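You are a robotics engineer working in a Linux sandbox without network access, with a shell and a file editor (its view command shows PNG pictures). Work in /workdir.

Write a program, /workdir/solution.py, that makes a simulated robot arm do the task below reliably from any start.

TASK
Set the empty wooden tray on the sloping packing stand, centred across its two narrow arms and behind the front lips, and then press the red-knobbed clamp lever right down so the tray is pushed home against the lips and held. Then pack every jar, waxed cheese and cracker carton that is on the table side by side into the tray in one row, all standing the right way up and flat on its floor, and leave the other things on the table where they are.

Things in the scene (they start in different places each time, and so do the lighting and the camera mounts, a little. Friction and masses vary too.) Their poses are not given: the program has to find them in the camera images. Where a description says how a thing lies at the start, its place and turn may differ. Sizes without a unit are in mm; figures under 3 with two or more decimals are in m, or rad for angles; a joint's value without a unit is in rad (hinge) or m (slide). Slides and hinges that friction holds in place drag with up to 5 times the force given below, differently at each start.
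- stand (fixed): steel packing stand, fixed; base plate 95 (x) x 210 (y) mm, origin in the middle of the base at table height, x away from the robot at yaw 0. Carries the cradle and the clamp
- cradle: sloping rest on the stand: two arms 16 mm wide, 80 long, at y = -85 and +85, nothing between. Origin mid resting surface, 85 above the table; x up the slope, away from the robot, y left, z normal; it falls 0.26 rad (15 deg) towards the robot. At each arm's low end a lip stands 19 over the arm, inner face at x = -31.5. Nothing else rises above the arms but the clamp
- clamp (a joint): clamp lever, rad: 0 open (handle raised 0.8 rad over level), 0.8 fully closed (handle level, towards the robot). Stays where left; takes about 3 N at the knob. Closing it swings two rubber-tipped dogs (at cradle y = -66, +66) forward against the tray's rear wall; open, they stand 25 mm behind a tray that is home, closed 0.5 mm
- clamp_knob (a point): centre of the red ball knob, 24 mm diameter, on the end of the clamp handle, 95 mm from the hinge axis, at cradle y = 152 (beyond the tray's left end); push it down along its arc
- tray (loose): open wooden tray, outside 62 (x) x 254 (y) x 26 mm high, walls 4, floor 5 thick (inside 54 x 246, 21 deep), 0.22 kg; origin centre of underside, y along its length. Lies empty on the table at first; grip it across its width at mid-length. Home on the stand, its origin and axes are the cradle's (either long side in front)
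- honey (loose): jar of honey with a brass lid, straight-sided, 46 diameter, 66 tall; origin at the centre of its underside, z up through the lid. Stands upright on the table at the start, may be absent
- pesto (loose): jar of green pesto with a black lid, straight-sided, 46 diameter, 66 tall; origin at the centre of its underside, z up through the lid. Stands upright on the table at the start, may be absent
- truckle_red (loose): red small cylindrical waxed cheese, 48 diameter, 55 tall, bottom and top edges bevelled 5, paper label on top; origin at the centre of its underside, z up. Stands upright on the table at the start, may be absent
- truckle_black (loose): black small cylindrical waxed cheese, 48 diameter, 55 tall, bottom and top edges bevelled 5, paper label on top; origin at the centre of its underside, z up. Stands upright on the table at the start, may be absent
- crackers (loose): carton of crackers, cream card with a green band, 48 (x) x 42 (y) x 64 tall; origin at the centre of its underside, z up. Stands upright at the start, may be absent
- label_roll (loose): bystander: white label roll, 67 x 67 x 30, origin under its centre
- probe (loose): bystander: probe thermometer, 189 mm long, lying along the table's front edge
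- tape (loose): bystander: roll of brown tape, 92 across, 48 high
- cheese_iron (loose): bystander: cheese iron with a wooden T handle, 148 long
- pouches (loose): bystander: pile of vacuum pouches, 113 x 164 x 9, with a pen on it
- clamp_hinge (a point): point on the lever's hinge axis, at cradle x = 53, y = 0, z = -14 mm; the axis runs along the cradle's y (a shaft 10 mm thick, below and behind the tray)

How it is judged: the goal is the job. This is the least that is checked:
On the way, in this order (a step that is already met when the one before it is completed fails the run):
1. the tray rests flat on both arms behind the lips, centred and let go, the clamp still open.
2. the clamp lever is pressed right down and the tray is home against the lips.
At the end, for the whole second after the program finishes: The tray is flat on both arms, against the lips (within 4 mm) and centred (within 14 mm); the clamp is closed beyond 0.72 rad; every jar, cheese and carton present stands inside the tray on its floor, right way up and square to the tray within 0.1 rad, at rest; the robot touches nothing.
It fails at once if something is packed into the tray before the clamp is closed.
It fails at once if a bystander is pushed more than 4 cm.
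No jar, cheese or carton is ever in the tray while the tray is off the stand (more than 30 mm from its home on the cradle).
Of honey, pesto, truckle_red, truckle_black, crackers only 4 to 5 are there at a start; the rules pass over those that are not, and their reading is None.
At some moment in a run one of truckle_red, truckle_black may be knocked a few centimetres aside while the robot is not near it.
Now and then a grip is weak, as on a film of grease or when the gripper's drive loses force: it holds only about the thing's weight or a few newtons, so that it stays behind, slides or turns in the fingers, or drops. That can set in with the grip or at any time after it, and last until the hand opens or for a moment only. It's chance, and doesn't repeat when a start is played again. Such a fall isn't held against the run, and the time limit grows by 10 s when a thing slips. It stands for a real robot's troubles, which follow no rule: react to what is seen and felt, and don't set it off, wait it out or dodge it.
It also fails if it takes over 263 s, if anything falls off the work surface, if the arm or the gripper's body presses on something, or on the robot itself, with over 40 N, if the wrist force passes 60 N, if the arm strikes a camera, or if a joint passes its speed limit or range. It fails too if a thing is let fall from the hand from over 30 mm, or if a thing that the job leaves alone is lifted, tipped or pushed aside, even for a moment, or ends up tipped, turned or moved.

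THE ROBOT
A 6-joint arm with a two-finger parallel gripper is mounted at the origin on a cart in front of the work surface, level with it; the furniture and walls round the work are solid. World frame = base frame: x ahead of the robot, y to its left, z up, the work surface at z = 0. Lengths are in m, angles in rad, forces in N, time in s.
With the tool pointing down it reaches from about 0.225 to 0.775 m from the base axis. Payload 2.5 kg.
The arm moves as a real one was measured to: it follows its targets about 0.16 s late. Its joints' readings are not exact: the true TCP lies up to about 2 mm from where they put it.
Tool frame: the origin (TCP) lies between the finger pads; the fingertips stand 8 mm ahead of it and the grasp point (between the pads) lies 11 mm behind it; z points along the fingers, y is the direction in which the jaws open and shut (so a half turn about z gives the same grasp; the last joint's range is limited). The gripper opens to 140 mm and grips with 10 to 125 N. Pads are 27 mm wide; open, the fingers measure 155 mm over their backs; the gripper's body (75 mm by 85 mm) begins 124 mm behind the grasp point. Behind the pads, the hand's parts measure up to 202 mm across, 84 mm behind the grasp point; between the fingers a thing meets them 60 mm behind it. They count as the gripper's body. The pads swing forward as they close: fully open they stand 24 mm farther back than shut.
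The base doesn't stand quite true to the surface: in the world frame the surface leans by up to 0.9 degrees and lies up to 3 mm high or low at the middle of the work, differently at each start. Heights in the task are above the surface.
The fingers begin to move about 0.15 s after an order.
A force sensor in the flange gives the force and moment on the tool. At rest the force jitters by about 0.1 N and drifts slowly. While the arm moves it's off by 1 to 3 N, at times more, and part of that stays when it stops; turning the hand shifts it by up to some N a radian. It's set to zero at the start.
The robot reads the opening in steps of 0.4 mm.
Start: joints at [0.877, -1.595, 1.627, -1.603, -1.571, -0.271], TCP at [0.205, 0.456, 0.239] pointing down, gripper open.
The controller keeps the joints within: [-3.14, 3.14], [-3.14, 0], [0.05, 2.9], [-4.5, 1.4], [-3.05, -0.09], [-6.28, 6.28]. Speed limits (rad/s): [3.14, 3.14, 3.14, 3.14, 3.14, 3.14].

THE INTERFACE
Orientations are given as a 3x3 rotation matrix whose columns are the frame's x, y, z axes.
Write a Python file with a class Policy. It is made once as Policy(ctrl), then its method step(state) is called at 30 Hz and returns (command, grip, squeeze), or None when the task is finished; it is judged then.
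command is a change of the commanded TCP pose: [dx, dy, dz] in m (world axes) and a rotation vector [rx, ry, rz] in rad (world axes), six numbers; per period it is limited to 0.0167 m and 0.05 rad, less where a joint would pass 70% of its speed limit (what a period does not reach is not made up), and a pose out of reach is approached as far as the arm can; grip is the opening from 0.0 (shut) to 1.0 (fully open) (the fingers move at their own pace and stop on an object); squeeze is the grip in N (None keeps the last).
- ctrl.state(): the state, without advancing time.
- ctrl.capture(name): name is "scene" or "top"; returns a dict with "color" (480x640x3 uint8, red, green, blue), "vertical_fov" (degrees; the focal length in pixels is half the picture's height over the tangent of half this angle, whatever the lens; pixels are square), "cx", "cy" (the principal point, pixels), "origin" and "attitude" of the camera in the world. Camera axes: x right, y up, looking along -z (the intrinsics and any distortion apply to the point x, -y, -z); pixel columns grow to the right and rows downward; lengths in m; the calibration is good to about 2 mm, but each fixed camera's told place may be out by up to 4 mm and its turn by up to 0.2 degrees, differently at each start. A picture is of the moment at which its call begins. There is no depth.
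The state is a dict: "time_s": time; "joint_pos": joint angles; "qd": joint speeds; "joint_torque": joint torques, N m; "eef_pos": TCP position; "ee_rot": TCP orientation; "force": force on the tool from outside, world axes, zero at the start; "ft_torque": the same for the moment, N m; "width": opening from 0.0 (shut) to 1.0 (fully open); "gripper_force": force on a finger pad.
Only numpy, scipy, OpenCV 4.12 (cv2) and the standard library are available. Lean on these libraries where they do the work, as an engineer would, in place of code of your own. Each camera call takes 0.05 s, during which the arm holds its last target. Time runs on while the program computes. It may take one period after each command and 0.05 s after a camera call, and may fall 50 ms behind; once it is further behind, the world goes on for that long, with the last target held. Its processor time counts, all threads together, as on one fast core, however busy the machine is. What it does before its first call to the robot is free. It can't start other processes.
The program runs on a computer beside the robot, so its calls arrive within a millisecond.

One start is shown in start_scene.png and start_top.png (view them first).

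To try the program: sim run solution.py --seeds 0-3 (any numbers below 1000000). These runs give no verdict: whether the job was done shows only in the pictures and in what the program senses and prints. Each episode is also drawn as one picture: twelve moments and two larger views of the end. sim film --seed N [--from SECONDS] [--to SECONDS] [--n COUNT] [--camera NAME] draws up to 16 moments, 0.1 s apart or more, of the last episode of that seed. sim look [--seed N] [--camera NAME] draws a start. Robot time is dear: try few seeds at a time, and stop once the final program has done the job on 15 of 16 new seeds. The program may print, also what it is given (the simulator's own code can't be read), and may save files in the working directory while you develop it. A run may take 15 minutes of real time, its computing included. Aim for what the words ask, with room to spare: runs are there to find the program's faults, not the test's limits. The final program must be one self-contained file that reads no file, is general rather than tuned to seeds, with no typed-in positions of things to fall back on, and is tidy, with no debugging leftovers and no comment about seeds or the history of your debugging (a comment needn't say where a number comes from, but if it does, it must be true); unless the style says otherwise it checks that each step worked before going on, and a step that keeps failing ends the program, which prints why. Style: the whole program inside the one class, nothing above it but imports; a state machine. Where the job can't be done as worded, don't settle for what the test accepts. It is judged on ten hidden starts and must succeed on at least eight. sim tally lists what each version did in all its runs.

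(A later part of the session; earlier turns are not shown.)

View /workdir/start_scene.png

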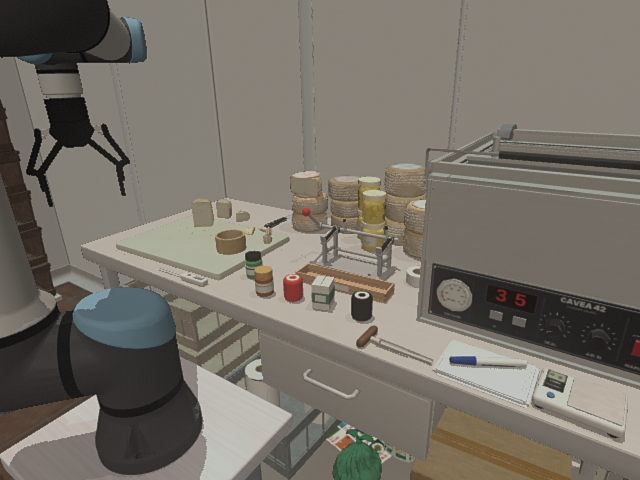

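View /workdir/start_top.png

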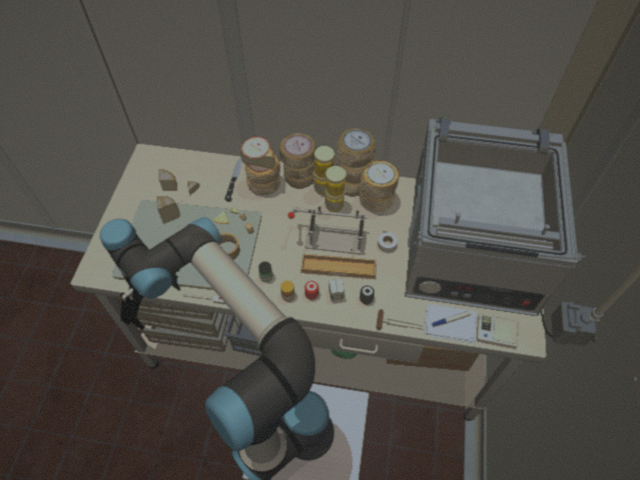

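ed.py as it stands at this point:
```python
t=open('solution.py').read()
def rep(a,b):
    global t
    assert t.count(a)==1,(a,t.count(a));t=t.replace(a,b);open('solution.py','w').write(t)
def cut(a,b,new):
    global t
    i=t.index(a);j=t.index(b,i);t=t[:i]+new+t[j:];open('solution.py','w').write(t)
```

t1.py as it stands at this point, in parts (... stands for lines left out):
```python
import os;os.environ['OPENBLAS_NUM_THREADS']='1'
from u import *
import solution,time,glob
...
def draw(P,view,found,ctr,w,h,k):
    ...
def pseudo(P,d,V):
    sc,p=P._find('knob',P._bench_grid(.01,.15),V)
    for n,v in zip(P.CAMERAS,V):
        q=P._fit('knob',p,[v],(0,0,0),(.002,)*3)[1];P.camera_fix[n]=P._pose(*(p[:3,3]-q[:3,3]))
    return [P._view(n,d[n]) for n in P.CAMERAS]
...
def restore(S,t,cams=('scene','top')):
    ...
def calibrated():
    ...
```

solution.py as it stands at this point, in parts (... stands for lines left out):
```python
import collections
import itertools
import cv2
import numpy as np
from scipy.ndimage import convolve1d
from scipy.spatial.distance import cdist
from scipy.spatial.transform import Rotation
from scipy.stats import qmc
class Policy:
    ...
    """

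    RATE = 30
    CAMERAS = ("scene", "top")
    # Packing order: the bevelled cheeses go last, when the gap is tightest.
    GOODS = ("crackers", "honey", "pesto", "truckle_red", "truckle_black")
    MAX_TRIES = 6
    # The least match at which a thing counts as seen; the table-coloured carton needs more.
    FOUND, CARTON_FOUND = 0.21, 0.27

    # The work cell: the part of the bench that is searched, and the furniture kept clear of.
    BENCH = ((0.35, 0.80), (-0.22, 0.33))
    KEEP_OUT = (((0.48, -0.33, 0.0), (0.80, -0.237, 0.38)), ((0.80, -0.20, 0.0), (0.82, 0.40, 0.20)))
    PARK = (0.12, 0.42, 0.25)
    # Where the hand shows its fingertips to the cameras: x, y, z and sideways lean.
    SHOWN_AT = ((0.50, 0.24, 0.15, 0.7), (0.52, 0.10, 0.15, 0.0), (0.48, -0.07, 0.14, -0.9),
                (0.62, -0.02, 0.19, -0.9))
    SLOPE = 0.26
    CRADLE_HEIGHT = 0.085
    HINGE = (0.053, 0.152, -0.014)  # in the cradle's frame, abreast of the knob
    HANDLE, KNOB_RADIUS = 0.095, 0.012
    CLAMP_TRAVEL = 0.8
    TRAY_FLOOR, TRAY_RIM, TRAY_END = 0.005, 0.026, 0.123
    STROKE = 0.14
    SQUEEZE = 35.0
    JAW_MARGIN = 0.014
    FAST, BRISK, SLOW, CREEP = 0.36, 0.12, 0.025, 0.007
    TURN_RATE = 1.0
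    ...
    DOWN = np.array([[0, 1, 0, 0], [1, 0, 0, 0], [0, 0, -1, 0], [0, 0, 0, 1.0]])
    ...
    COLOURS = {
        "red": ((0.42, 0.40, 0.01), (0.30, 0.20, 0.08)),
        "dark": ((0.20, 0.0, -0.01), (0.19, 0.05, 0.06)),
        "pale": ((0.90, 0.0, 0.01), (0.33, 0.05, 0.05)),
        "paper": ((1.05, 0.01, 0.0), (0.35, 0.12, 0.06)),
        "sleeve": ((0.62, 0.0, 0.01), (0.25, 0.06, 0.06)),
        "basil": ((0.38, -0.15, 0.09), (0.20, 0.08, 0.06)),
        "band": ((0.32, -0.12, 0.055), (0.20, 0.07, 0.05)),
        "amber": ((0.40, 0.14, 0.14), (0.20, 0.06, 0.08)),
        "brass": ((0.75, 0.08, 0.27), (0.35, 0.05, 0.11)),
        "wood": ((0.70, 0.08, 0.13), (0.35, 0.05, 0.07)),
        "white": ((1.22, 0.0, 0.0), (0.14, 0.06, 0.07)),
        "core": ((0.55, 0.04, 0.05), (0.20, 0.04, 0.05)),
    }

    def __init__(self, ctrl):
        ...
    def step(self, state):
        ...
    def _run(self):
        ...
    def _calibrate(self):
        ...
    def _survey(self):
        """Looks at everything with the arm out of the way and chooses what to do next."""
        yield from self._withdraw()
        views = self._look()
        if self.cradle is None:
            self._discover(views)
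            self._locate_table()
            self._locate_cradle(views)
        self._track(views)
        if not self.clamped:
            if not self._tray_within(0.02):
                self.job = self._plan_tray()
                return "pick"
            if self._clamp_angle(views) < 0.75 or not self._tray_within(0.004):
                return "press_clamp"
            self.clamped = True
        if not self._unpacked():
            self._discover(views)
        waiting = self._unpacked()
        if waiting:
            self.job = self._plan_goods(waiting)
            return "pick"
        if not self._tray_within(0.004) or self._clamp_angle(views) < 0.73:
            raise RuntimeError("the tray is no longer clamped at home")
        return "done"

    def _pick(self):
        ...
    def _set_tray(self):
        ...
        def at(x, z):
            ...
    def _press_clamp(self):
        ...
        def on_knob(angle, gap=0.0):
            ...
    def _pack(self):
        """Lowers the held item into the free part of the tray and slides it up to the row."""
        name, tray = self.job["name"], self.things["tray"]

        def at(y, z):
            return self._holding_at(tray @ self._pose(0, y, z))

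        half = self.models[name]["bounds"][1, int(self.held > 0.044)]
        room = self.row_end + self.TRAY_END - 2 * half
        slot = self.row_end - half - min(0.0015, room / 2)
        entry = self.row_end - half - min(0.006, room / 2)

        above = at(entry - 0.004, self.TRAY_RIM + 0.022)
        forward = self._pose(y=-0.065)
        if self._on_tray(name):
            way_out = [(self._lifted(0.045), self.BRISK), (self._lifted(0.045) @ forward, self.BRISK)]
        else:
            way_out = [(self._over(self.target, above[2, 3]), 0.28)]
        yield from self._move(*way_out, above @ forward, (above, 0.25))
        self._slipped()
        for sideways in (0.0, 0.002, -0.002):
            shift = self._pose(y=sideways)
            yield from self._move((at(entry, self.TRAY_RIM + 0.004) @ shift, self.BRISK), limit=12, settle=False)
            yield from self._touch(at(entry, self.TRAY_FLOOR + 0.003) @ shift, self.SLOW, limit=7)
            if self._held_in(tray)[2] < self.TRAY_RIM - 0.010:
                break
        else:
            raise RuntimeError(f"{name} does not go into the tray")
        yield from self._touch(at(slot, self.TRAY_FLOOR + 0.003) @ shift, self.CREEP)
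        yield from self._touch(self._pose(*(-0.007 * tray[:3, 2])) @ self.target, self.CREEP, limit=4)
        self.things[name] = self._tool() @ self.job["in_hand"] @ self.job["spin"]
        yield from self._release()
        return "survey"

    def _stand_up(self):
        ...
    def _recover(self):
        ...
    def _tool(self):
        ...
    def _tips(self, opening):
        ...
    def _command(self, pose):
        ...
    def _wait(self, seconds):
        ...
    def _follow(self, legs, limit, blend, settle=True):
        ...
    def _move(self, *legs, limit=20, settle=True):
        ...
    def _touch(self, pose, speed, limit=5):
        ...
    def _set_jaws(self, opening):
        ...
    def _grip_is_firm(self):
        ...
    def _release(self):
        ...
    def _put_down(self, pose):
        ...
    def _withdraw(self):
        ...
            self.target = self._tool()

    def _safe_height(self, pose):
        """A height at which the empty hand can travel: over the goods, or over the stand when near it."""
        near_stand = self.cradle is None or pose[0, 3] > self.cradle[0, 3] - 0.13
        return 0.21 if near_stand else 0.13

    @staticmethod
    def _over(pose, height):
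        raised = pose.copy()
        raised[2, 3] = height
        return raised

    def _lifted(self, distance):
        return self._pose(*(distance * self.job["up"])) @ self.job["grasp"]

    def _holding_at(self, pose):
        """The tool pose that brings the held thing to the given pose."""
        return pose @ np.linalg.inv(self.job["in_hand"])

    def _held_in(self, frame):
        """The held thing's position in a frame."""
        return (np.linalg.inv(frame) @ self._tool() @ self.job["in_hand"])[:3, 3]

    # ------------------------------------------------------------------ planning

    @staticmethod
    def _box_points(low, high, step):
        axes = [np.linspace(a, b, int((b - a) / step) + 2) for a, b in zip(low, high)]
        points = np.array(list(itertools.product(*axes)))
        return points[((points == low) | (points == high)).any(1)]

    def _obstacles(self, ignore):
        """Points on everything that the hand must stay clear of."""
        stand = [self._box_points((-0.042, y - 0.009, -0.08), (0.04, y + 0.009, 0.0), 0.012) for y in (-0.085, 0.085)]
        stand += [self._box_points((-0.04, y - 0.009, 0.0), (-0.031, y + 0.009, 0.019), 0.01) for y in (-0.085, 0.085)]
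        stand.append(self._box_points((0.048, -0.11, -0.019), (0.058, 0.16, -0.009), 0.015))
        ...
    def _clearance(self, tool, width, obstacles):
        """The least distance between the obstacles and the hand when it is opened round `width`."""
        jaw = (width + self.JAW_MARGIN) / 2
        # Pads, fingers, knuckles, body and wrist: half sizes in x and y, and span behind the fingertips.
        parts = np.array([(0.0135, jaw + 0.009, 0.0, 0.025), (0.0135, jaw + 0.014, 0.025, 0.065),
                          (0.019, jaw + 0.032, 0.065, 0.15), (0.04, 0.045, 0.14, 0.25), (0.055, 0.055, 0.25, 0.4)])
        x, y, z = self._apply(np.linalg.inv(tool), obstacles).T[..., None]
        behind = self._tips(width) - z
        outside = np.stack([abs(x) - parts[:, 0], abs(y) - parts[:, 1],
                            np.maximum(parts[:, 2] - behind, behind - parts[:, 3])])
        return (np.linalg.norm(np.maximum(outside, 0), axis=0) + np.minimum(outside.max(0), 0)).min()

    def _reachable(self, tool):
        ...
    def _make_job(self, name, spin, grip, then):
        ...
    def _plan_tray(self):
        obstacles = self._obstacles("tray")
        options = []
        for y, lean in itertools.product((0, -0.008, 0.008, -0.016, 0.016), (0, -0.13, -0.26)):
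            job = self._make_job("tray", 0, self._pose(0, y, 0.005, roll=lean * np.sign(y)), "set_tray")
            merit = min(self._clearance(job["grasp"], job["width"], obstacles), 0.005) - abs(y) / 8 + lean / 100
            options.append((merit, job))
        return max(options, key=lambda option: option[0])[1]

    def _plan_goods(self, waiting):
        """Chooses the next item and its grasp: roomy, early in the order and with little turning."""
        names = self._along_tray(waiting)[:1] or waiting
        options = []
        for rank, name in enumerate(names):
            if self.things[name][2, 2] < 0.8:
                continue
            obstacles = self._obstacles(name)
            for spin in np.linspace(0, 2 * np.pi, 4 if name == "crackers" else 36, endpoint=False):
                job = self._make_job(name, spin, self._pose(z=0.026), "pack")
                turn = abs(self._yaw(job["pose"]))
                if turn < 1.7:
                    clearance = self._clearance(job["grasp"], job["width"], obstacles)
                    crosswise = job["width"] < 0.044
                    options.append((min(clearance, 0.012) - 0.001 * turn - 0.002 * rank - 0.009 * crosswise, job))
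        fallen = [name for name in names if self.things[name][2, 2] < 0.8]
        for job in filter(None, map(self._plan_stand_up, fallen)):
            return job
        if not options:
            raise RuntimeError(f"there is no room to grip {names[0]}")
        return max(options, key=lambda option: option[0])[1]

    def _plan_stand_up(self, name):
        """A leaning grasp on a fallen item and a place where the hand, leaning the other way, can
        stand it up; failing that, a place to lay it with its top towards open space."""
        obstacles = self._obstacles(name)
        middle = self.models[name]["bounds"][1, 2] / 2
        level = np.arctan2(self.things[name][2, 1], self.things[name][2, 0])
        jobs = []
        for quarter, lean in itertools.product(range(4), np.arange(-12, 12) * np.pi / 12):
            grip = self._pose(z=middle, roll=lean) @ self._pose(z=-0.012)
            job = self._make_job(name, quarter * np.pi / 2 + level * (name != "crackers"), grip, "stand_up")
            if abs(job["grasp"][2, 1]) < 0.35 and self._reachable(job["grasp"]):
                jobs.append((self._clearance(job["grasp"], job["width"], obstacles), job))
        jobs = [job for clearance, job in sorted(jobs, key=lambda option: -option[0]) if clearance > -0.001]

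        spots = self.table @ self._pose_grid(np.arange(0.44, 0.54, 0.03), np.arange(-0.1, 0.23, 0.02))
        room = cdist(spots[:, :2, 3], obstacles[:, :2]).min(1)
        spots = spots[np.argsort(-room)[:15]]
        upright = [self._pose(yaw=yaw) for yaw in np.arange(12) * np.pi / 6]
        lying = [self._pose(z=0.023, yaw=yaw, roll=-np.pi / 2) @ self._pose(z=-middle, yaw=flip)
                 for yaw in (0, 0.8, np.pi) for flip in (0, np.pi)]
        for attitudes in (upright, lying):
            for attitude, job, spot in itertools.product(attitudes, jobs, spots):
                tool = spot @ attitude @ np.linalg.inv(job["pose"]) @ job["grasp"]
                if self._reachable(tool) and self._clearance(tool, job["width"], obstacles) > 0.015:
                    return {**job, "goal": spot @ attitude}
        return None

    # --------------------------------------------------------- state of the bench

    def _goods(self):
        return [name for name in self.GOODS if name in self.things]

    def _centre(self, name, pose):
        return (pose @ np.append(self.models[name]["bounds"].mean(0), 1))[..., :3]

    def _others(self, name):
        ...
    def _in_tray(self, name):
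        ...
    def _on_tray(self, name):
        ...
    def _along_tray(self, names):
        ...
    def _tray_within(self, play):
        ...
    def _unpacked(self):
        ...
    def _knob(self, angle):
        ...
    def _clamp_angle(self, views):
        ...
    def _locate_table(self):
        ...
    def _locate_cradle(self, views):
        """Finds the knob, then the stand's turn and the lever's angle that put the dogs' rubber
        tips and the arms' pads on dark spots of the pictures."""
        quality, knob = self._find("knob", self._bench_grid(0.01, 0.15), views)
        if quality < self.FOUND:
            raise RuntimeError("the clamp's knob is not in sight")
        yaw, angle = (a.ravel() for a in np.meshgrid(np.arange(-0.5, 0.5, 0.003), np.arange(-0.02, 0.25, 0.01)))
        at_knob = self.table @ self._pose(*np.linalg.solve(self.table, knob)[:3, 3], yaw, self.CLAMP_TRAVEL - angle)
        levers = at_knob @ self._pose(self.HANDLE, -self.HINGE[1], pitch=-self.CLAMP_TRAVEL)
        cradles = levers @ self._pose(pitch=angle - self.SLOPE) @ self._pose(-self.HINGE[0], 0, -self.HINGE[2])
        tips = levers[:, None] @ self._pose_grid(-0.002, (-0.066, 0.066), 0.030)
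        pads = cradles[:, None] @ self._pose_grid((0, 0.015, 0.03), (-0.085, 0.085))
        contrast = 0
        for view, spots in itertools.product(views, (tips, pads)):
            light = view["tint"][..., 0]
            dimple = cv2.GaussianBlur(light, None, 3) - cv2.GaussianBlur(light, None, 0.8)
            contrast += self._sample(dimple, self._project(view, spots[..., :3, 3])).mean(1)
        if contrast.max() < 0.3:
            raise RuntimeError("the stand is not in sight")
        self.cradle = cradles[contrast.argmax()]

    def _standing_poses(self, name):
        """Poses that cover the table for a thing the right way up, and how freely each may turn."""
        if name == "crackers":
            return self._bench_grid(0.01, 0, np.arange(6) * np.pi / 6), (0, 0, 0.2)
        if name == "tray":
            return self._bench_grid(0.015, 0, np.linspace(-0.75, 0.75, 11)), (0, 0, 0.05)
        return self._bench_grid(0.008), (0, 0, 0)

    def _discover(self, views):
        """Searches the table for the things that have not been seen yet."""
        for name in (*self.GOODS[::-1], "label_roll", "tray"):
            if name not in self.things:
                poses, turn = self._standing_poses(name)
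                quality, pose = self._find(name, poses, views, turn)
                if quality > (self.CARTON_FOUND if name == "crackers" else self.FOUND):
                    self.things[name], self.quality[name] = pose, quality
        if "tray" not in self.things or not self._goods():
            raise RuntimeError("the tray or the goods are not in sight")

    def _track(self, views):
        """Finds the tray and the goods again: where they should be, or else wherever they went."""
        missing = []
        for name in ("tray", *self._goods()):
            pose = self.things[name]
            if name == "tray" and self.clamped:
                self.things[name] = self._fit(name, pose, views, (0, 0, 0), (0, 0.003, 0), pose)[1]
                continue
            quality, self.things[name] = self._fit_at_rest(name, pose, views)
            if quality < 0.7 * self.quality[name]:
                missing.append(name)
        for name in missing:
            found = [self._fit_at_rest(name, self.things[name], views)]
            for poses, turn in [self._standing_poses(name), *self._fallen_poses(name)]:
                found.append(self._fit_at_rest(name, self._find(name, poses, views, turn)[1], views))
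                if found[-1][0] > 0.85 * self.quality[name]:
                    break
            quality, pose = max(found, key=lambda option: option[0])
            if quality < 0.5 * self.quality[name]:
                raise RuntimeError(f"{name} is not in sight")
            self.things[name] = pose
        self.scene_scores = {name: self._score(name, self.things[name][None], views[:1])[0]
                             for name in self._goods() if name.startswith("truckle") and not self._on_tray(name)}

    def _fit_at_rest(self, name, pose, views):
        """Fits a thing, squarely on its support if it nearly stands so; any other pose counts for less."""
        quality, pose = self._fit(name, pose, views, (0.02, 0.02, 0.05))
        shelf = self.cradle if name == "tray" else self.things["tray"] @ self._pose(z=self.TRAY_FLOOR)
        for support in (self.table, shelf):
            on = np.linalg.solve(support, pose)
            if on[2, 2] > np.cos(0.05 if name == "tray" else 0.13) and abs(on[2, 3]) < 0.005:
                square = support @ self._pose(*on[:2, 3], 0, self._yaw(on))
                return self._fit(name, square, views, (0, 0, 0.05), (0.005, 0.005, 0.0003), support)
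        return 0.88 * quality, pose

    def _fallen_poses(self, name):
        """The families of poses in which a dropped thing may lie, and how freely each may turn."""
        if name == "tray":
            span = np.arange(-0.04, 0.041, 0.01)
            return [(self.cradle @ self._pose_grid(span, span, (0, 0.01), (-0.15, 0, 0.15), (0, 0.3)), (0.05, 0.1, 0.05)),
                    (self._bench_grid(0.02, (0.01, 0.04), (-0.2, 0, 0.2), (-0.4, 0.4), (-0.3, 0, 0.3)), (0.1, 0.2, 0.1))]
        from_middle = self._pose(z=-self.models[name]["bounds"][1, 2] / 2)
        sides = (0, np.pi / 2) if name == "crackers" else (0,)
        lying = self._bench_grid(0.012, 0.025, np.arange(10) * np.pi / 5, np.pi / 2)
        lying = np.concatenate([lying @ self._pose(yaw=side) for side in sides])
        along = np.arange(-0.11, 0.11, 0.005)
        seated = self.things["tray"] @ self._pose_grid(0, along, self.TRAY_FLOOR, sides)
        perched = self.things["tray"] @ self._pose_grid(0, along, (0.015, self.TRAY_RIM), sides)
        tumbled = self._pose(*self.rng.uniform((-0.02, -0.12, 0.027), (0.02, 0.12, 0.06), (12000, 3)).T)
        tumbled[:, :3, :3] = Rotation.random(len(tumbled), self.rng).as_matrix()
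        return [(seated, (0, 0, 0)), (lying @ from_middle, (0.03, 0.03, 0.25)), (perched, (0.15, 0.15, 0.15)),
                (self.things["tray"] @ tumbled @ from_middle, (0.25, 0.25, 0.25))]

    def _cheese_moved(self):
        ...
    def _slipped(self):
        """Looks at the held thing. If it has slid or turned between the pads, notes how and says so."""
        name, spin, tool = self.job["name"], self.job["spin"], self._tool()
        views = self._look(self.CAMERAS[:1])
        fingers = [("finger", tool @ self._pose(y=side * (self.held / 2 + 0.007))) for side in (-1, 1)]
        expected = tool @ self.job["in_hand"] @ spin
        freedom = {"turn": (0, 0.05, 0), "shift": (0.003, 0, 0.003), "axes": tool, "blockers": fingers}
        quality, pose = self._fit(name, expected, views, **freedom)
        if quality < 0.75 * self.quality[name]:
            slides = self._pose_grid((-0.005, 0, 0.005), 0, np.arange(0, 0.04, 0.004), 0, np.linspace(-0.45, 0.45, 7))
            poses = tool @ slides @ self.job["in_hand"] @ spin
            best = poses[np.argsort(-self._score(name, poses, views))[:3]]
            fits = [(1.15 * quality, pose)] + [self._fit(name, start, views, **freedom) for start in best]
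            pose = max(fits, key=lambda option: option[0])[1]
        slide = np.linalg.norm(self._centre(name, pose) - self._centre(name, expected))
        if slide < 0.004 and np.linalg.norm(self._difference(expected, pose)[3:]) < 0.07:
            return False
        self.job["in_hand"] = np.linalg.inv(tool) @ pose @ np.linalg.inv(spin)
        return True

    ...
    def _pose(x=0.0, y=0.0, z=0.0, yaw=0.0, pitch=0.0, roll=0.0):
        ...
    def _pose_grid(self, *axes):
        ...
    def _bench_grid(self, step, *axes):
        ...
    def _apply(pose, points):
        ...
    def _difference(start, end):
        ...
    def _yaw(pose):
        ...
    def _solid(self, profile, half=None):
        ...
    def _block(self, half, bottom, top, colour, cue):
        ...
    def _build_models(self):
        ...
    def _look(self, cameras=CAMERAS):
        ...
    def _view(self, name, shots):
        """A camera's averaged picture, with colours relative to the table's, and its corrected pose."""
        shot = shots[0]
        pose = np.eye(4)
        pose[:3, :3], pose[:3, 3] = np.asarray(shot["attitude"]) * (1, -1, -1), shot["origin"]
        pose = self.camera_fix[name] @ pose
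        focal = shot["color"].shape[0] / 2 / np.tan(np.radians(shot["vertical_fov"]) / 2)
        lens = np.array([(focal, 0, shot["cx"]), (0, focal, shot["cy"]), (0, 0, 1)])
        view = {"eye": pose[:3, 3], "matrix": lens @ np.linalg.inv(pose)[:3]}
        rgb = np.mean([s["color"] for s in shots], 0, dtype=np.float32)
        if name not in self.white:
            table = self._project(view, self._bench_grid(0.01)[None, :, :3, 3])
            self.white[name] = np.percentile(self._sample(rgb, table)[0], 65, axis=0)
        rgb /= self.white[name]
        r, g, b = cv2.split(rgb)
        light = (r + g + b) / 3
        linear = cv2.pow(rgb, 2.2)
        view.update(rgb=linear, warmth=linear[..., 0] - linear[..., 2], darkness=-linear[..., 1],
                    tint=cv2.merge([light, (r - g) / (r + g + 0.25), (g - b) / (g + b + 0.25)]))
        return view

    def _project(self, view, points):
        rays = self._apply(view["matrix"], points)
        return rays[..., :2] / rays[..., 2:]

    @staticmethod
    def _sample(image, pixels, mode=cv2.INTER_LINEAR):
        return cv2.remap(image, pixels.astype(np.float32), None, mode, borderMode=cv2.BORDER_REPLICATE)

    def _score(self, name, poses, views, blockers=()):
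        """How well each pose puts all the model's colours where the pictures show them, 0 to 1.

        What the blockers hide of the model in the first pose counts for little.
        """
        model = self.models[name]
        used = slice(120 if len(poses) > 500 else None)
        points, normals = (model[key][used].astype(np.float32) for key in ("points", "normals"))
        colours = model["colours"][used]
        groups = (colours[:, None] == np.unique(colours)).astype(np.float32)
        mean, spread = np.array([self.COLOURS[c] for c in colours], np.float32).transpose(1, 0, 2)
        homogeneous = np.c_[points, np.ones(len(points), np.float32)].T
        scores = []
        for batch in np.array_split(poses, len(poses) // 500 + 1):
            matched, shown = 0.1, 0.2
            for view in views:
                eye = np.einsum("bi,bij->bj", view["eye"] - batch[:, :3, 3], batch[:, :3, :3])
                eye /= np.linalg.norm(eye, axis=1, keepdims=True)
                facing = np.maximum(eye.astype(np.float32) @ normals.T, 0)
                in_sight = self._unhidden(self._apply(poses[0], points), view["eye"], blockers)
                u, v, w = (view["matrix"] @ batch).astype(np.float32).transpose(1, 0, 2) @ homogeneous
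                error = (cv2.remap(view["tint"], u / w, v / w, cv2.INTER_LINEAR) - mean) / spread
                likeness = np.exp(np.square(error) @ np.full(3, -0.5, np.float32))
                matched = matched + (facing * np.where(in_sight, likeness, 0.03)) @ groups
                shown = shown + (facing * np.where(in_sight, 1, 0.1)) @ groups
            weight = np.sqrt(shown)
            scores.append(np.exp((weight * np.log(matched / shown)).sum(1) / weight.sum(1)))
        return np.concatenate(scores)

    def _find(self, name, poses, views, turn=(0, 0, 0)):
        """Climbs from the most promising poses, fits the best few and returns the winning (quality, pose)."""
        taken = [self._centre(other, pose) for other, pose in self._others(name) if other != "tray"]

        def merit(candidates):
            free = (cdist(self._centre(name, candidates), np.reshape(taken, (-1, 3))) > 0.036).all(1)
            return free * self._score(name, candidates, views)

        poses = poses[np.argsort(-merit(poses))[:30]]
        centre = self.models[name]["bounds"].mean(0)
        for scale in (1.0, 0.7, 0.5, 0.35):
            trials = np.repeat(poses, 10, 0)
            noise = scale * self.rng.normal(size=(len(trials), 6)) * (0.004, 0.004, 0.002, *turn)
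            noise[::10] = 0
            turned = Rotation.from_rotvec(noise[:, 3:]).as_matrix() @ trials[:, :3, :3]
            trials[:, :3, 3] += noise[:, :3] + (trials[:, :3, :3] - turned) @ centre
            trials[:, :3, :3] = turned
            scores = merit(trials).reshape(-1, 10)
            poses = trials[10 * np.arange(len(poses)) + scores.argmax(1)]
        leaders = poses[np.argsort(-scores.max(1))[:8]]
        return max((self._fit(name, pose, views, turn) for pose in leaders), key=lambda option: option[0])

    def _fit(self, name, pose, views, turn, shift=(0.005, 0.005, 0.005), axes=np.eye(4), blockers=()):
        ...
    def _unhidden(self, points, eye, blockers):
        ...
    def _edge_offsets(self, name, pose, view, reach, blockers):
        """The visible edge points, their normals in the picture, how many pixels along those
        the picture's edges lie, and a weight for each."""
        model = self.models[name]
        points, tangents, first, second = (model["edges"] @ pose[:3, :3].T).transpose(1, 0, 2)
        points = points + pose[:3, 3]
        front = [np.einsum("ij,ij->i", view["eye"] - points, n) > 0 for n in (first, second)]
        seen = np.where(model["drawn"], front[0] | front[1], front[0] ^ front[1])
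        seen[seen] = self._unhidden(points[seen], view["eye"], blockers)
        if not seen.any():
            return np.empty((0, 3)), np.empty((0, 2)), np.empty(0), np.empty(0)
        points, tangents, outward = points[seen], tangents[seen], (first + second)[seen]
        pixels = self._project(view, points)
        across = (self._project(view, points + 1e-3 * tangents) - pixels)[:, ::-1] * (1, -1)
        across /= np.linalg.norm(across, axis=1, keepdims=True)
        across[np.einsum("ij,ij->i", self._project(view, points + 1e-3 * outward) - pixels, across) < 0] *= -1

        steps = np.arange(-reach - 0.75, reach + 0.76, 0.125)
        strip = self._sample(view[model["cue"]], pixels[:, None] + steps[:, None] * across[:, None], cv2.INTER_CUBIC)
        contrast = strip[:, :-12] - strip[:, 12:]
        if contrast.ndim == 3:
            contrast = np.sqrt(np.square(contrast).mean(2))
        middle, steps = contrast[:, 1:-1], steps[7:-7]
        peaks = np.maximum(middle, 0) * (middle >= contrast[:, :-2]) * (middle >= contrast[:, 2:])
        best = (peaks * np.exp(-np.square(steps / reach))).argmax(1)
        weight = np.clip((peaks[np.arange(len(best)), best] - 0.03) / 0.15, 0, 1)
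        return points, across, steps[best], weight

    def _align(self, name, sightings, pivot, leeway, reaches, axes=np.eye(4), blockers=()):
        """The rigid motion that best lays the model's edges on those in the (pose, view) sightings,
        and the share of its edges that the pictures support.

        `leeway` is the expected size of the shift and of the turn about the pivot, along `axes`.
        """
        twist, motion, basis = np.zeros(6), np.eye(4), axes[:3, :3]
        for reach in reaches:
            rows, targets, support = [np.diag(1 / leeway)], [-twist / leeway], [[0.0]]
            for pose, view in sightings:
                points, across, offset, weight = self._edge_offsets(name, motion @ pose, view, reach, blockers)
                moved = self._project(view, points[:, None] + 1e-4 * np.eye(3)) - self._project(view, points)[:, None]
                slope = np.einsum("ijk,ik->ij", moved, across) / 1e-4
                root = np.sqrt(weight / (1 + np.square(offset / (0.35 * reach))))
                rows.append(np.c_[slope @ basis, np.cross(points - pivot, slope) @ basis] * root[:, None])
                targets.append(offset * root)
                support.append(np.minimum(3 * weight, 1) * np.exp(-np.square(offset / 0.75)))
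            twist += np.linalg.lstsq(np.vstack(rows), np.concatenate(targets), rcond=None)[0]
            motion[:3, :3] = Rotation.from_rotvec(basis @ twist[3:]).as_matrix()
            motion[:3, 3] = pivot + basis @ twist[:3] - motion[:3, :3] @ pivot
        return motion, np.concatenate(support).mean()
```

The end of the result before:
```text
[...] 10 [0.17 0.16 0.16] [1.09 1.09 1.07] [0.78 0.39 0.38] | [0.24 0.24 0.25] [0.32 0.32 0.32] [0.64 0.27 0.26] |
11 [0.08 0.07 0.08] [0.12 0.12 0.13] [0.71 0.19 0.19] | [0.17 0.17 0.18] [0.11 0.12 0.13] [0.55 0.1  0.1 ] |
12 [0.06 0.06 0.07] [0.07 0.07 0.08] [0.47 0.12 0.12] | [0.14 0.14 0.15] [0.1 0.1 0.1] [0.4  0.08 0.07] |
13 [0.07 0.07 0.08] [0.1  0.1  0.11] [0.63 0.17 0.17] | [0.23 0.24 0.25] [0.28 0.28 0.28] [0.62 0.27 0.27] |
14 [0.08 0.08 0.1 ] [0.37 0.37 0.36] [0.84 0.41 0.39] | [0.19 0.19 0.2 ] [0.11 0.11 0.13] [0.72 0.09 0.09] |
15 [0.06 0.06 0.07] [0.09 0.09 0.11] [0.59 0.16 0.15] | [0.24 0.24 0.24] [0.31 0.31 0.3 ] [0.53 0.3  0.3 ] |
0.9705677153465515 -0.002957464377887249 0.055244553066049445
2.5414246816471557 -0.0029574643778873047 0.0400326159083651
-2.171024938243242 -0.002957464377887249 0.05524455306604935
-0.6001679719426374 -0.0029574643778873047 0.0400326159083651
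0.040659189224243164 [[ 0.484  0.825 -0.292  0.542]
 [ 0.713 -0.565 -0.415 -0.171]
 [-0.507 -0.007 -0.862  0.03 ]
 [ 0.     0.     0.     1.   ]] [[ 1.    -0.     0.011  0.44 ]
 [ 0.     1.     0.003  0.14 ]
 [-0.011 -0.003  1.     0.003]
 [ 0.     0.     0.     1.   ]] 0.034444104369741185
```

```bash
cd /workdir; python3 - <<'E'
from ed import *
rep("(0.04, 0.045, 0.14, 0.25), (0.055, 0.055, 0.25, 0.4)","(0.04, 0.045, 0.14, 0.4)")
rep("Pads, fingers, knuckles, body and wrist:","Pads, fingers, knuckles and body:")
rep("min(0.0015, room / 2)","min(0.0006, room / 2)")
rep("y=-0.065","y=-0.075")
rep('"band": ((0.32, -0.12, 0.055), (0.20, 0.07, 0.05))','"band": ((0.34, -0.105, 0.05), (0.20, 0.07, 0.05))')
rep('"amber": ((0.40, 0.14, 0.14), (0.20, 0.06, 0.08))','"amber": ((0.44, 0.115, 0.12), (0.20, 0.065, 0.08))')
rep('"brass": ((0.75, 0.08, 0.27), (0.35, 0.05, 0.11))','"brass": ((0.75, 0.075, 0.22), (0.35, 0.055, 0.075))')
rep('''        view.update(rgb=linear, warmth=linear[..., 0] - linear[..., 2], darkness=-linear[..., 1],
                    tint=cv2.merge([light, (r - g) / (r + g + 0.25), (g - b) / (g + b + 0.25)]))''','''        tint = cv2.merge([(r + g + b) / 3, (r - g) / (r + g + 0.25), np.minimum((g - b) / (g + b + 0.25), 0.24)])
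        view.update(rgb=linear, warmth=linear[..., 0] - linear[..., 2], darkness=-linear[..., 1], tint=tint)''')
rep("        light = (r + g + b) / 3\n","")
cut("    def _fit_at_rest","    def _fallen_poses",'''    def _fit_at_rest(self, name, guess, views):
        """Fits a thing squarely on its support, unless the pictures clearly show it otherwise."""
        quality, free = self._fit(name, guess, views, (0.02, 0.02, 0.05))
        askew = (0.85 * quality, free)
        shelf = self.cradle if name == "tray" else self.things["tray"] @ self._pose(z=self.TRAY_FLOOR)
        for pose, support in itertools.product((free, guess), (self.table, shelf)):
            on = np.linalg.solve(support, pose)
            if on[2, 2] > np.cos(0.05 if name == "tray" else 0.12) and abs(on[2, 3]) < 0.005:
                start = support @ self._pose(*on[:2, 3], 0, self._yaw(on))
                square = self._fit(name, start, views, (0, 0, 0.05), (0.005, 0.005, 0.0003), support)
                return square if pose is free else self._best([square, askew])
        return askew

''')
cut("    def _plan_goods","    def _plan_stand_up",'''    def _plan_goods(self, waiting):
        """Chooses the next item and its grasp: roomy, early in the order and with little turning.

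        An item that has fallen over or is hemmed in is first stood on a free part of the table.
        """
        names = self._along_tray(waiting)[:1] or waiting
        options = []
        for rank, name in enumerate(names):
            obstacles = self._obstacles(name)
            for spin in np.linspace(0, 2 * np.pi, 4 if name == "crackers" else 36, endpoint=False):
                job = self._make_job(name, spin, self._pose(z=0.026), "pack")
                turn = abs(self._yaw(job["pose"]))
                if turn > 1.7 or job["pose"][2, 2] < 0.8:
                    continue
                clearance = self._clearance(job["grasp"], job["width"], obstacles)
                crosswise = job["width"] < 0.044  # the carton would take up more of the row
                if clearance > 0.001:
                    options.append((min(clearance, 0.012) - 0.001 * turn - 0.002 * rank - 0.007 * crosswise, job))
        if options:
            return self._best(options)[1]
        job = next(filter(None, map(self._plan_stand_up, names)), None)
        if job is None:
            raise RuntimeError(f"there is no room to grip {names[0]}")
        return job

''')
rep('''    def _goods(self):''','''    @staticmethod
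    def _best(options):
        """The (merit, thing) pair with the highest merit."""
        return max(options, key=lambda option: option[0])

    def _goods(self):''')
rep("return max(options, key=lambda option: option[0])[1]","return self._best(options)[1]")
rep("max(found, key=lambda option: option[0])","self._best(found)")
rep("max(fits, key=lambda option: option[0])","self._best(fits)")
rep("max((self._fit(name, pose, views, turn) for pose in leaders), key=lambda option: option[0])","self._best(self._fit(name, pose, views, turn) for pose in leaders)")
rep('''        if not self._tray_within(0.004) or self._clamp_angle(views) < 0.73:''','''        if len(self._goods()) < self.FEWEST_GOODS:
            raise RuntimeError("some of the goods were never seen")
        if not self._tray_within(0.004) or self._clamp_angle(views) < 0.73:''')
rep("    MAX_TRIES","    FEWEST_GOODS = 4\n    MAX_TRIES")
E
cat > t5.py <<'E'
from t1 import *
import sys
def allv():
    for s in range(16):
        d=load(s);P=solution.Policy(None);yield s,P,pseudo(P,d,[P._view(n,d[n]) for n in P.CAMERAS])
    for s in sys.argv[1:]:
        P,V=restore(run(s)[0],9.2);yield s,P,V
for s,P,V in allv():
    P._discover(V);o=str(s)
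    for n in P.GOODS+('label_roll',):
        o+=f' |{n[-5:]} '+('%.2f'%P.quality[n] if n in P.things else '    ')
        if n in P.things:P.things['x']=P.things[n];P.models['x']=P.models[n]
        g,tu=P._standing_poses(n);q,p=P._find(n,g,V,tu);o+='(%.2f)'%q+(str(p[:3,3].round(2)) if q>.17 else '');P.things.pop('x',0)
    print(o)
E
python3 t5.py 20 21 22
```

```text
0 |ckers 0.52(0.14) |honey 0.49(0.12) |pesto 0.47(0.07) |e_red 0.56(0.08) |black 0.56(0.13) |_roll 0.46(0.14)
1 |ckers 0.47(0.19)[0.48 0.13 0.  ] |honey 0.39(0.12) |pesto 0.49(0.07) |e_red 0.61(0.05) |black 0.60(0.13) |_roll 0.38(0.14)
2 |ckers 0.46(0.15) |honey 0.49(0.13) |pesto     (0.08) |e_red 0.63(0.05) |black 0.61(0.13) |_roll 0.60(0.20)[ 0.39  0.32 -0.01]
3 |ckers 0.53(0.20)[0.41 0.21 0.  ] |honey 0.51(0.11) |pesto 0.32(0.08) |e_red 0.62(0.04) |black 0.59(0.12) |_roll 0.45(0.13)
4 |ckers 0.39(0.18)[ 0.54 -0.15 -0.01] |honey 0.48(0.11) |pesto 0.45(0.07) |e_red 0.46(0.06) |black 0.44(0.12) |_roll 0.30(0.09)
5 |ckers 0.40(0.19)[0.44 0.08 0.  ] |honey 0.37(0.13) |pesto 0.44(0.07) |e_red 0.53(0.07) |black 0.53(0.15) |_roll 0.26(0.06)
6 |ckers 0.54(0.12) |honey 0.52(0.13) |pesto     (0.07) |e_red 0.57(0.04) |black 0.54(0.13) |_roll 0.31(0.08)
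7 |ckers 0.44(0.16) |honey 0.52(0.13) |pesto 0.37(0.09) |e_red 0.54(0.18)[ 0.47 -0.06  0.01] |black 0.57(0.15) |_roll 0.36(0.15)
8 |ckers 0.46(0.24)[ 0.54 -0.2   0.  ] |honey     (0.13) |pesto 0.45(0.05) |e_red 0.56(0.06) |black 0.53(0.15) |_roll 0.41(0.08)
9 |ckers 0.38(0.10) |honey 0.47(0.14) |pesto 0.45(0.08) |e_red 0.57(0.14) |black 0.54(0.13) |_roll 0.30(0.14)
10 |ckers 0.52(0.26)[ 0.46  0.22 -0.01] |honey 0.51(0.10) |pesto     (0.07) |e_red 0.55(0.04) |black 0.39(0.14) |_roll 0.65(0.12)
11 |ckers     (0.13) |honey 0.51(0.17) |pesto 0.47(0.10) |e_red 0.47(0.06) |black 0.60(0.11) |_roll 0.35(0.14)
12 |ckers 0.46(0.17)[ 0.49  0.16 -0.  ] |honey 0.45(0.13) |pesto     (0.06) |e_red 0.59(0.05) |black 0.55(0.10) |_roll 0.35(0.12)
13 |ckers 0.49(0.24)[ 0.55  0.26 -0.  ] |honey 0.55(0.13) |pesto 0.50(0.08) |e_red 0.62(0.07) |black 0.59(0.16) |_roll 0.31(0.13)
14 |ckers 0.51(0.19)[ 0.58 -0.06 -0.01] |honey     (0.10) |pesto 0.41(0.07) |e_red 0.55(0.08) |black 0.51(0.03) |_roll 0.39(0.12)
15 |ckers 0.39(0.17) |honey 0.53(0.11) |pesto 0.47(0.19)[ 0.48 -0.16  0.01] |e_red 0.54(0.18)[ 0.44 -0.04  0.01] |black 0.52(0.15) |_roll 0.32(0.10)
20 |ckers 0.51(0.14) |honey 0.41(0.13) |pesto 0.36(0.05) |e_red 0.63(0.09) |black 0.61(0.15) |_roll 0.48(0.10)
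21 |ckers 0.47(0.14) |honey 0.48(0.12) |pesto 0.46(0.06) |e_red 0.56(0.07) |black 0.58(0.10) |_roll 0.24(0.07)
22 |ckers 0.33(0.41)[ 0.44  0.17 -0.  ] |honey 0.36(0.11) |pesto 0.46(0.07) |e_red 0.45(0.06) |black 0.45(0.13) |_roll 0.33(0.08)
```

```bash
cd /workdir; python3 - <<'E'
from ed import *
rep("    # The least match at which a thing counts as seen; the table-coloured carton needs more.\n    FOUND, CARTON_FOUND = 0.21, 0.27\n","    FOUND = 0.22  # the least quality of match at which a thing counts as seen\n")
rep('(self.CARTON_FOUND if name == "crackers" else self.FOUND)','self.FOUND')
E
cat > t6.py <<'E'
from t1 import *
import sys
from multiprocessing import Pool
def f(s):
    if isinstance(s,int): d=load(s);P=solution.Policy(None);V=pseudo(P,d,[P._view(n,d[n]) for n in P.CAMERAS])
    else: P,V=restore(run(s)[0],9.2)
    R=[];t=time.time()
    for k in range(6):
        P.things={};P.table=P._pose(*P.rng.uniform(-1,1,3)*(.005,.005,.002));P._discover(V);R.append((dict(P.things),dict(P.quality)))
    o='%s %.1fs'%(s,(time.time()-t)/6)
    for n in P.GOODS+('label_roll','tray'):
        c=[(q[n],th[n]) for th,q in R if n in th]
        if not c: o+=' no '+n;continue
        q,p=P._best(c)
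        if len(c)<6:o+=f' {n} {len(c)}/6'
        for q2,p2 in c:
            e=np.linalg.norm(p[:3,3]-p2[:3,3]);a=abs(np.sin(P._yaw(p)-P._yaw(p2)))
            if e>.002 or a>.06:o+=' [%s %.2f/%.2f %.0fmm %.2f]'%(n,q2,q,e*1e3,a)
    return o
for o in Pool(4).map(f,list(range(16))+sys.argv[1:]):print(o)
E
python3 t6.py 4 9 20 21 22
python3 - <<'E'
from ed import *
rep("        poses = poses[np.argsort(-merit(poses))[:30]]\n","        poses = self._leaders(poses, merit(poses), 50, 0.011)\n")
rep("        leaders = poses[np.argsort(-scores.max(1))[:8]]\n","        leaders = self._leaders(poses, scores.max(1), 10, 0.004)\n")
rep("    def _find(",'''    @staticmethod
    def _leaders(poses, scores, count, spacing):
        """The best-scoring poses that differ from each other by about `spacing` or more."""
        poses = poses[np.argsort(-scores)[:600]]
        marks = (poses[:, :3] * (0.015, 0.015, 0.015, 1)).reshape(len(poses), -1)
        alike = cdist(marks, marks) < spacing
        chosen = []
        for index in range(len(poses)):
            if len(chosen) < count and not alike[index, chosen].any():
                chosen.append(index)
        return poses[chosen]

    def _find(''')
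rep("self._bench_grid(0.01, 0, np.arange(6) * np.pi / 6)","self._bench_grid(0.007, 0, np.arange(8) * np.pi / 8)")
E
python3 t6.py 4 9 20 21 22
```

```text
0 2.1s
1 2.0s
2 2.1s no pesto
3 2.1s
4 2.1s
5 2.1s
6 2.1s no pesto
7 2.1s
8 2.0s [crackers 0.46/0.46 6mm 0.07] [crackers 0.46/0.46 5mm 0.07] [crackers 0.46/0.46 5mm 0.07] no honey
9 2.0s
10 2.0s no pesto
11 1.8s no crackers
12 2.1s no pesto
13 1.9s
14 2.1s no honey
15 1.9s
4 1.8s
9 2.0s
20 2.0s
21 1.9s
22 1.8s [crackers 0.31/0.32 11mm 0.02] [crackers 0.31/0.32 14mm 0.03] [crackers 0.31/0.32 20mm 0.02] [crackers 0.31/0.32 2mm 0.01] [crackers 0.31/0.32 4mm 0.01]
0 2.7s
1 2.9s [honey 0.30/0.31 2mm 0.00] [honey 0.30/0.31 4mm 0.00] [honey 0.30/0.31 2mm 0.00] [pesto 0.37/0.39 4mm 0.00] [pesto 0.38/0.39 2mm 0.00] [pesto 0.38/0.39 2mm 0.00] [truckle_red 0.42/0.44 4mm 0.00] [truckle_red 0.42/0.44 3mm 0.00] [truckle_red 0.43/0.44 3mm 0.00] [truckle_red 0.43/0.44 3mm 0.00] [truckle_black 0.42/0.43 3mm 0.00] [tray 0.54/0.57 9mm 0.00] [tray 0.54/0.57 9mm 0.00] [tray 0.56/0.57 9mm 0.00]
2 2.6s [honey 0.35/0.36 2mm 0.00] no pesto [truckle_red 0.37/0.45 11mm 0.00] [truckle_red 0.38/0.45 7mm 0.00] [truckle_red 0.38/0.45 8mm 0.00] [truckle_black 0.45/0.45 6mm 0.00]
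3 3.1s
4 2.3s [truckle_red 0.43/0.48 5mm 0.00]
5 2.9s
6 2.8s [crackers 0.50/0.55 5mm 0.07] no pesto [truckle_red 0.51/0.57 2mm 0.00]
7 2.8s [crackers 0.40/0.45 4mm 0.10] [crackers 0.40/0.45 4mm 0.08]
8 2.9s [crackers 0.46/0.46 2mm 0.03] [crackers 0.45/0.46 4mm 0.05] [crackers 0.45/0.46 2mm 0.00] [crackers 0.46/0.46 2mm 0.00] no honey
9 2.8s [crackers 0.30/0.36 7mm 0.00] [honey 0.46/0.46 2mm 0.00] [honey 0.46/0.46 2mm 0.00] [pesto 0.45/0.46 2mm 0.00] [pesto 0.45/0.46 2mm 0.00] [pesto 0.45/0.46 2mm 0.00]
10 3.0s no pesto
11 2.8s no crackers
12 2.8s [crackers 0.46/0.47 3mm 0.09] [crackers 0.46/0.47 3mm 0.10] [crackers 0.46/0.47 2mm 0.09] no pesto
13 2.6s
14 2.9s no honey
15 2.9s [crackers 0.34/0.35 2mm 0.12] [crackers 0.34/0.35 1mm 0.16] [crackers 0.34/0.35 1mm 0.15] [honey 0.45/0.46 7mm 0.00] [honey 0.45/0.46 5mm 0.00] [honey 0.45/0.46 6mm 0.00] [honey 0.45/0.46 7mm 0.00] [truckle_black 0.40/0.40 7mm 0.00] [truckle_black 0.40/0.40 7mm 0.00] [truckle_black 0.39/0.40 5mm 0.00] [truckle_black 0.40/0.40 8mm 0.00]
4 2.8s
9 2.5s
20 2.3s
21 2.5s
22 2.5s [crackers 0.34/0.43 42mm 0.02] [crackers 0.31/0.43 42mm 0.01] [crackers 0.32/0.43 43mm 0.00] [crackers 0.30/0.43 41mm 0.02]
```

```bash
cd /workdir; python3 - <<'E'
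from t1 import *
S,L=run(22);T=[]
tp=restore(S,103)[0].things['crackers']
P,V=restore(S,9.2);P._discover(V)
for p in (P.things['crackers'],tp):
    q,p=P._fit('crackers',p,V,(0,0,.2));print(q,p[:3,3],P._yaw(p),P._score('crackers',p[None],V),[P._score('crackers',p[None],[v]) for v in V])
    T+=[draw(P,v,{'crackers':p},tp[:3,3]+(0,0,.03),50,50,10) for v in V]
save('g.png',np.hstack(T))
E
```

View /workdir/g.png

```text
0.3259107417210252 [ 0.453  0.136 -0.001] 0.39287232475597983 [0.541] [array([0.497]), array([0.468])]
0.3250299518642482 [ 0.453  0.136 -0.001] 0.39633080036842994 [0.54] [array([0.497]), array([0.462])]
```

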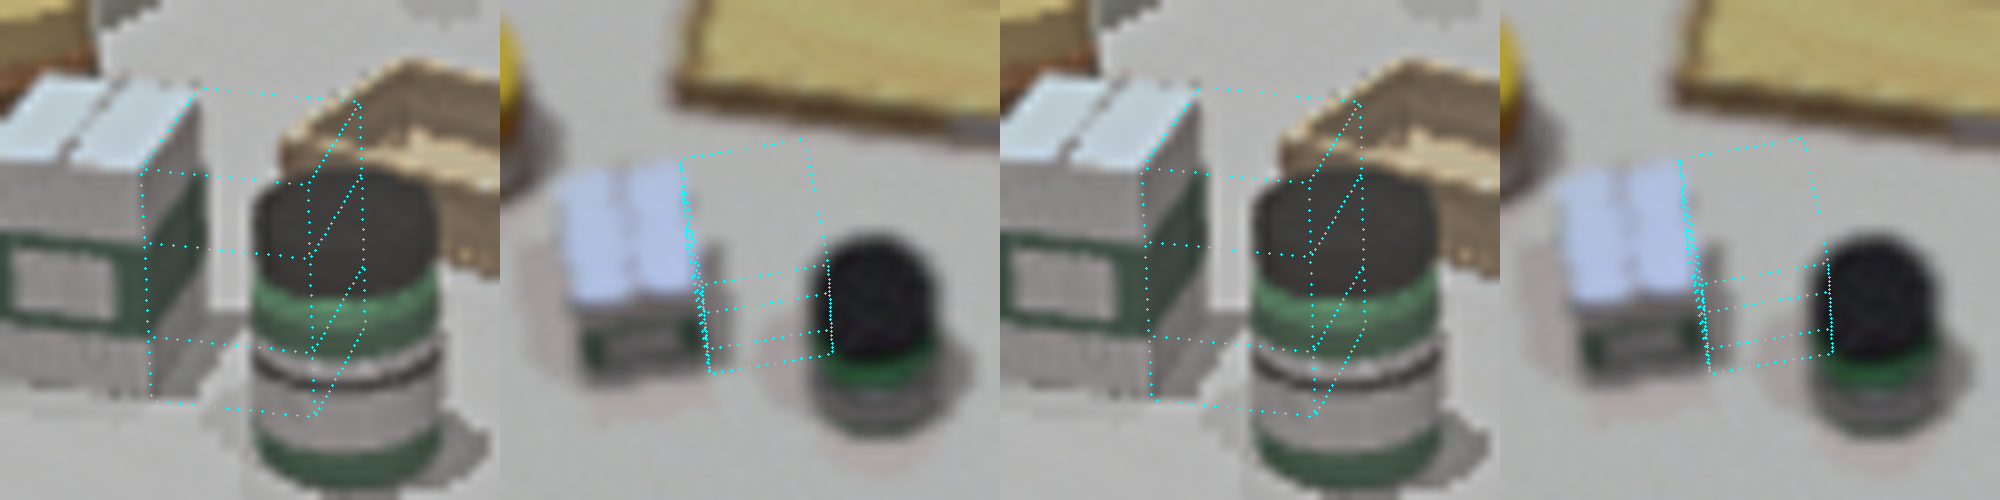

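```bash
cd /workdir; python3 - <<'E'
from ed import *
cut("    def _score","    @staticmethod\n    def _leaders",'''    def _depth_map(self, view, blockers):
        """For each pixel, the depth of the nearest of the (name, pose) blockers that covers it."""
        depth = np.full(view["tint"].shape[:2], 9, np.float32)
        ranges = [self._apply(view["matrix"], self._centre(name, pose))[2] for name, pose in blockers]
        for index in np.argsort(ranges)[::-1]:
            name, pose = blockers[index]
            pixels = self._project(view, self._apply(pose, self.models[name]["edges"][:, 0]))
            cv2.fillConvexPoly(depth, cv2.convexHull(pixels.round().astype(np.int32)), ranges[index])
        return depth

    def _score(self, name, poses, views, blockers=()):
        """How well each pose puts all the model's colours where the pictures show them, 0 to 1.

        What the blockers hide counts for little. A single pose is traced exactly, many roughly.
        """
        model = self.models[name]
        used = slice(120 if len(poses) > 500 else None)
        points, normals = (model[key][used].astype(np.float32) for key in ("points", "normals"))
        colours = model["colours"][used]
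        groups = (colours[:, None] == np.unique(colours)).astype(np.float32)
        mean, spread = np.array([self.COLOURS[c] for c in colours], np.float32).transpose(1, 0, 2)
        homogeneous = np.c_[points, np.ones(len(points), np.float32)].T
        matched, shown = (np.full((len(poses), groups.shape[1]), prior) for prior in (0.1, 0.2))
        for view in views:
            if len(poses) > 1:
                depth = self._depth_map(view, [blocker for blocker in blockers if blocker[0] != "tray"])
            for first in range(0, len(poses), 500):
                rows = slice(first, first + 500)
                eye = np.einsum("bi,bij->bj", view["eye"] - poses[rows, :3, 3], poses[rows, :3, :3])
                eye /= np.linalg.norm(eye, axis=1, keepdims=True)
                facing = np.maximum(eye.astype(np.float32) @ normals.T, 0)
                u, v, w = (view["matrix"] @ poses[rows]).astype(np.float32).transpose(1, 0, 2) @ homogeneous
                u, v = u / w, v / w
                if len(poses) > 1:
                    seen = facing * (w < cv2.remap(depth, u, v, cv2.INTER_NEAREST))
                else:
                    seen = facing * self._unhidden(self._apply(poses[0], points), view["eye"], blockers)
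                error = (cv2.remap(view["tint"], u, v, cv2.INTER_LINEAR) - mean) / spread
                likeness = np.exp(np.square(error) @ np.full(3, -0.5, np.float32))
                matched[rows] += (seen * likeness + 0.04 * (facing - seen)) @ groups
                shown[rows] += (seen + 0.15 * (facing - seen)) @ groups
        return np.exp(np.average(np.log(matched / shown), 1, np.sqrt(shown)))

''')
rep("return free * self._score(name, candidates, views)","return free * self._score(name, candidates, views, self._others(name))")
cut("        steps = np.arange(-reach","    def _align",'''        picture = view[model["cue"]]
        steps = np.arange(-reach - 0.75, reach + 0.76, 0.125)
        strip = self._sample(picture, pixels[:, None] + steps[:, None] * across[:, None], cv2.INTER_CUBIC)
        contrast = strip[:, :-12] - strip[:, 12:]
        if contrast.ndim == 3:
            contrast = np.sqrt(np.square(contrast).mean(2))
        middle, steps = contrast[:, 1:-1], steps[7:-7]
        peaks = np.maximum(middle, 0) * (middle >= contrast[:, :-2]) * (middle >= contrast[:, 2:])
        best = (peaks * np.exp(-np.square(steps / reach))).argmax(1)
        offset, strength = steps[best], peaks[np.arange(len(best)), best]

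        # A picture's edge that crosses the model's, rather than running along it, is no match.
        found, along = pixels + offset[:, None] * across, across[:, ::-1] * (1.5, -1.5)
        ends = np.atleast_3d(self._sample(picture, np.stack([found - along, found + along], 1)))
        crossing = np.square(ends[:, 0] - ends[:, 1]).mean(1) / (np.square(strength) + 1e-6)
        weight = np.clip((strength - 0.03) / 0.15, 0, 1) * np.clip(1.5 - 1.5 * crossing, 0, 1)
        return points, across, offset, weight

''')
rep("scores.max(1), 10, 0.004","scores.max(1), 12, 0.004")
t=open('t1.py').read()
a=t.index("    sc,p=P._find('knob'");b=t.index("    return [P._view(n,d[n])")
t=t[:a]+'''    uv=[]
    for n in('scene','top'):
        im=avg(d[n]);m=(im[...,0]>1.9*im[...,1])&(im[...,0]>1.9*im[...,2])&(im[...,0]>80)
        k,l,st,ce=cv2.connectedComponentsWithStats(m.astype(np.uint8))
        g=proj(d[n][0],[.65,.18,.15]);i=1+np.argmin(np.linalg.norm(ce[1:]-g,axis=1)+100*(st[1:,4]<8));uv.append(ce[i])
    p=P._pose(*tri([d['scene'][0],d['top'][0]],uv))
    for n,v in zip(P.CAMERAS,V):
        q=P._fit('knob',p,[v],(0,0,0),(.002,)*3)[1];P.camera_fix[n]=P._pose(*(p[:3,3]-q[:3,3]))
'''+t[b:]
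open('t1.py','w').write(t)
E
python3 t6.py 4 9 20 21 22; python3 t5.py 20 21 22
```

```text
0 3.4s
1 3.3s
2 3.5s no pesto
3 3.3s
4 3.3s [crackers 0.26/0.34 41mm 0.01] [crackers 0.24/0.34 31mm 0.00] [crackers 0.24/0.34 30mm 0.00] [crackers 0.24/0.34 27mm 0.00] [truckle_red 0.40/0.48 6mm 0.00] label_roll 5/6
5 3.3s [crackers 0.29/0.35 7mm 0.01]
6 3.4s [crackers 0.49/0.50 2mm 0.01] [crackers 0.45/0.50 6mm 0.05] no pesto
7 3.4s
8 3.1s [crackers 0.39/0.41 6mm 0.06] [crackers 0.39/0.41 5mm 0.06] [crackers 0.39/0.41 6mm 0.06] [crackers 0.39/0.41 4mm 0.03] [crackers 0.39/0.41 4mm 0.05] no honey
9 3.2s [crackers 0.30/0.34 3mm 0.01] [crackers 0.29/0.34 4mm 0.00]
10 3.1s no pesto
11 3.1s no crackers
12 3.3s no pesto
13 3.2s
14 3.4s no honey
15 3.3s crackers 5/6
4 3.3s
9 2.9s
20 3.6s
21 3.1s label_roll 1/6
22 3.2s no crackers
0 |ckers 0.46(0.16) |honey 0.45(0.08) |pesto 0.43(0.03) |e_red 0.53(0.04) |black 0.55(0.11) |_roll 0.43(0.10)
1 |ckers 0.42(0.13) |honey 0.35(0.08) |pesto 0.47(0.05) |e_red 0.61(0.06) |black 0.59(0.09) |_roll 0.35(0.10)
2 |ckers 0.39(0.11) |honey 0.45(0.08) |pesto     (0.06) |e_red 0.61(0.08) |black 0.60(0.10) |_roll 0.59(0.10)
3 |ckers 0.45(0.10) |honey 0.48(0.08) |pesto 0.29(0.06) |e_red 0.61(0.09) |black 0.58(0.12) |_roll 0.44(0.10)
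4 |ckers 0.34(0.16) |honey 0.43(0.07) |pesto 0.42(0.04) |e_red 0.47(0.07) |black 0.43(0.09) |_roll 0.28(0.08)
5 |ckers 0.34(0.22)[ 0.47  0.15 -0.  ] |honey 0.32(0.09) |pesto 0.40(0.05) |e_red 0.53(0.05) |black 0.53(0.09) |_roll 0.25(0.08)
6 |ckers 0.49(0.11) |honey 0.49(0.09) |pesto     (0.05) |e_red 0.57(0.07) |black 0.52(0.09) |_roll 0.30(0.09)
7 |ckers 0.39(0.09) |honey 0.48(0.10) |pesto 0.34(0.07) |e_red 0.52(0.09) |black 0.57(0.13) |_roll 0.34(0.09)
8 |ckers 0.40(0.23)[ 0.54 -0.19  0.  ] |honey     (0.08) |pesto 0.41(0.04) |e_red 0.55(0.05) |black 0.53(0.10) |_roll 0.39(0.10)
9 |ckers 0.34(0.10) |honey 0.40(0.07) |pesto 0.43(0.06) |e_red 0.54(0.10) |black 0.53(0.12) |_roll 0.29(0.08)
10 |ckers 0.46(0.16) |honey 0.49(0.08) |pesto     (0.04) |e_red 0.55(0.08) |black 0.38(0.11) |_roll 0.64(0.10)
11 |ckers     (0.19)[0.52 0.19 0.  ] |honey 0.47(0.10) |pesto 0.44(0.10) |e_red 0.46(0.11) |black 0.57(0.09) |_roll 0.32(0.08)
12 |ckers 0.42(0.10) |honey 0.42(0.09) |pesto     (0.05) |e_red 0.59(0.06) |black 0.53(0.09) |_roll 0.33(0.07)
13 |ckers 0.44(0.19)[ 0.55  0.27 -0.  ] |honey 0.52(0.06) |pesto 0.47(0.05) |e_red 0.61(0.07) |black 0.58(0.11) |_roll 0.29(0.09)
14 |ckers 0.47(0.10) |honey     (0.07) |pesto 0.38(0.05) |e_red 0.55(0.07) |black 0.50(0.09) |_roll 0.36(0.08)
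15 |ckers 0.35(0.18)[ 0.56  0.27 -0.  ] |honey 0.48(0.05) |pesto 0.45(0.14) |e_red 0.52(0.12) |black 0.50(0.10) |_roll 0.30(0.07)
20 |ckers 0.42(0.16) |honey 0.36(0.12) |pesto 0.31(0.03) |e_red 0.61(0.06) |black 0.60(0.13) |_roll 0.43(0.11)
21 |ckers 0.42(0.14) |honey 0.44(0.07) |pesto 0.41(0.05) |e_red 0.54(0.05) |black 0.56(0.08) |_roll     (0.22)[ 0.65 -0.19  0.  ]
22 |ckers     (0.21)[ 0.45  0.14 -0.  ] |honey 0.31(0.09) |pesto 0.44(0.05) |e_red 0.44(0.03) |black 0.45(0.09) |_roll 0.32(0.09)
```

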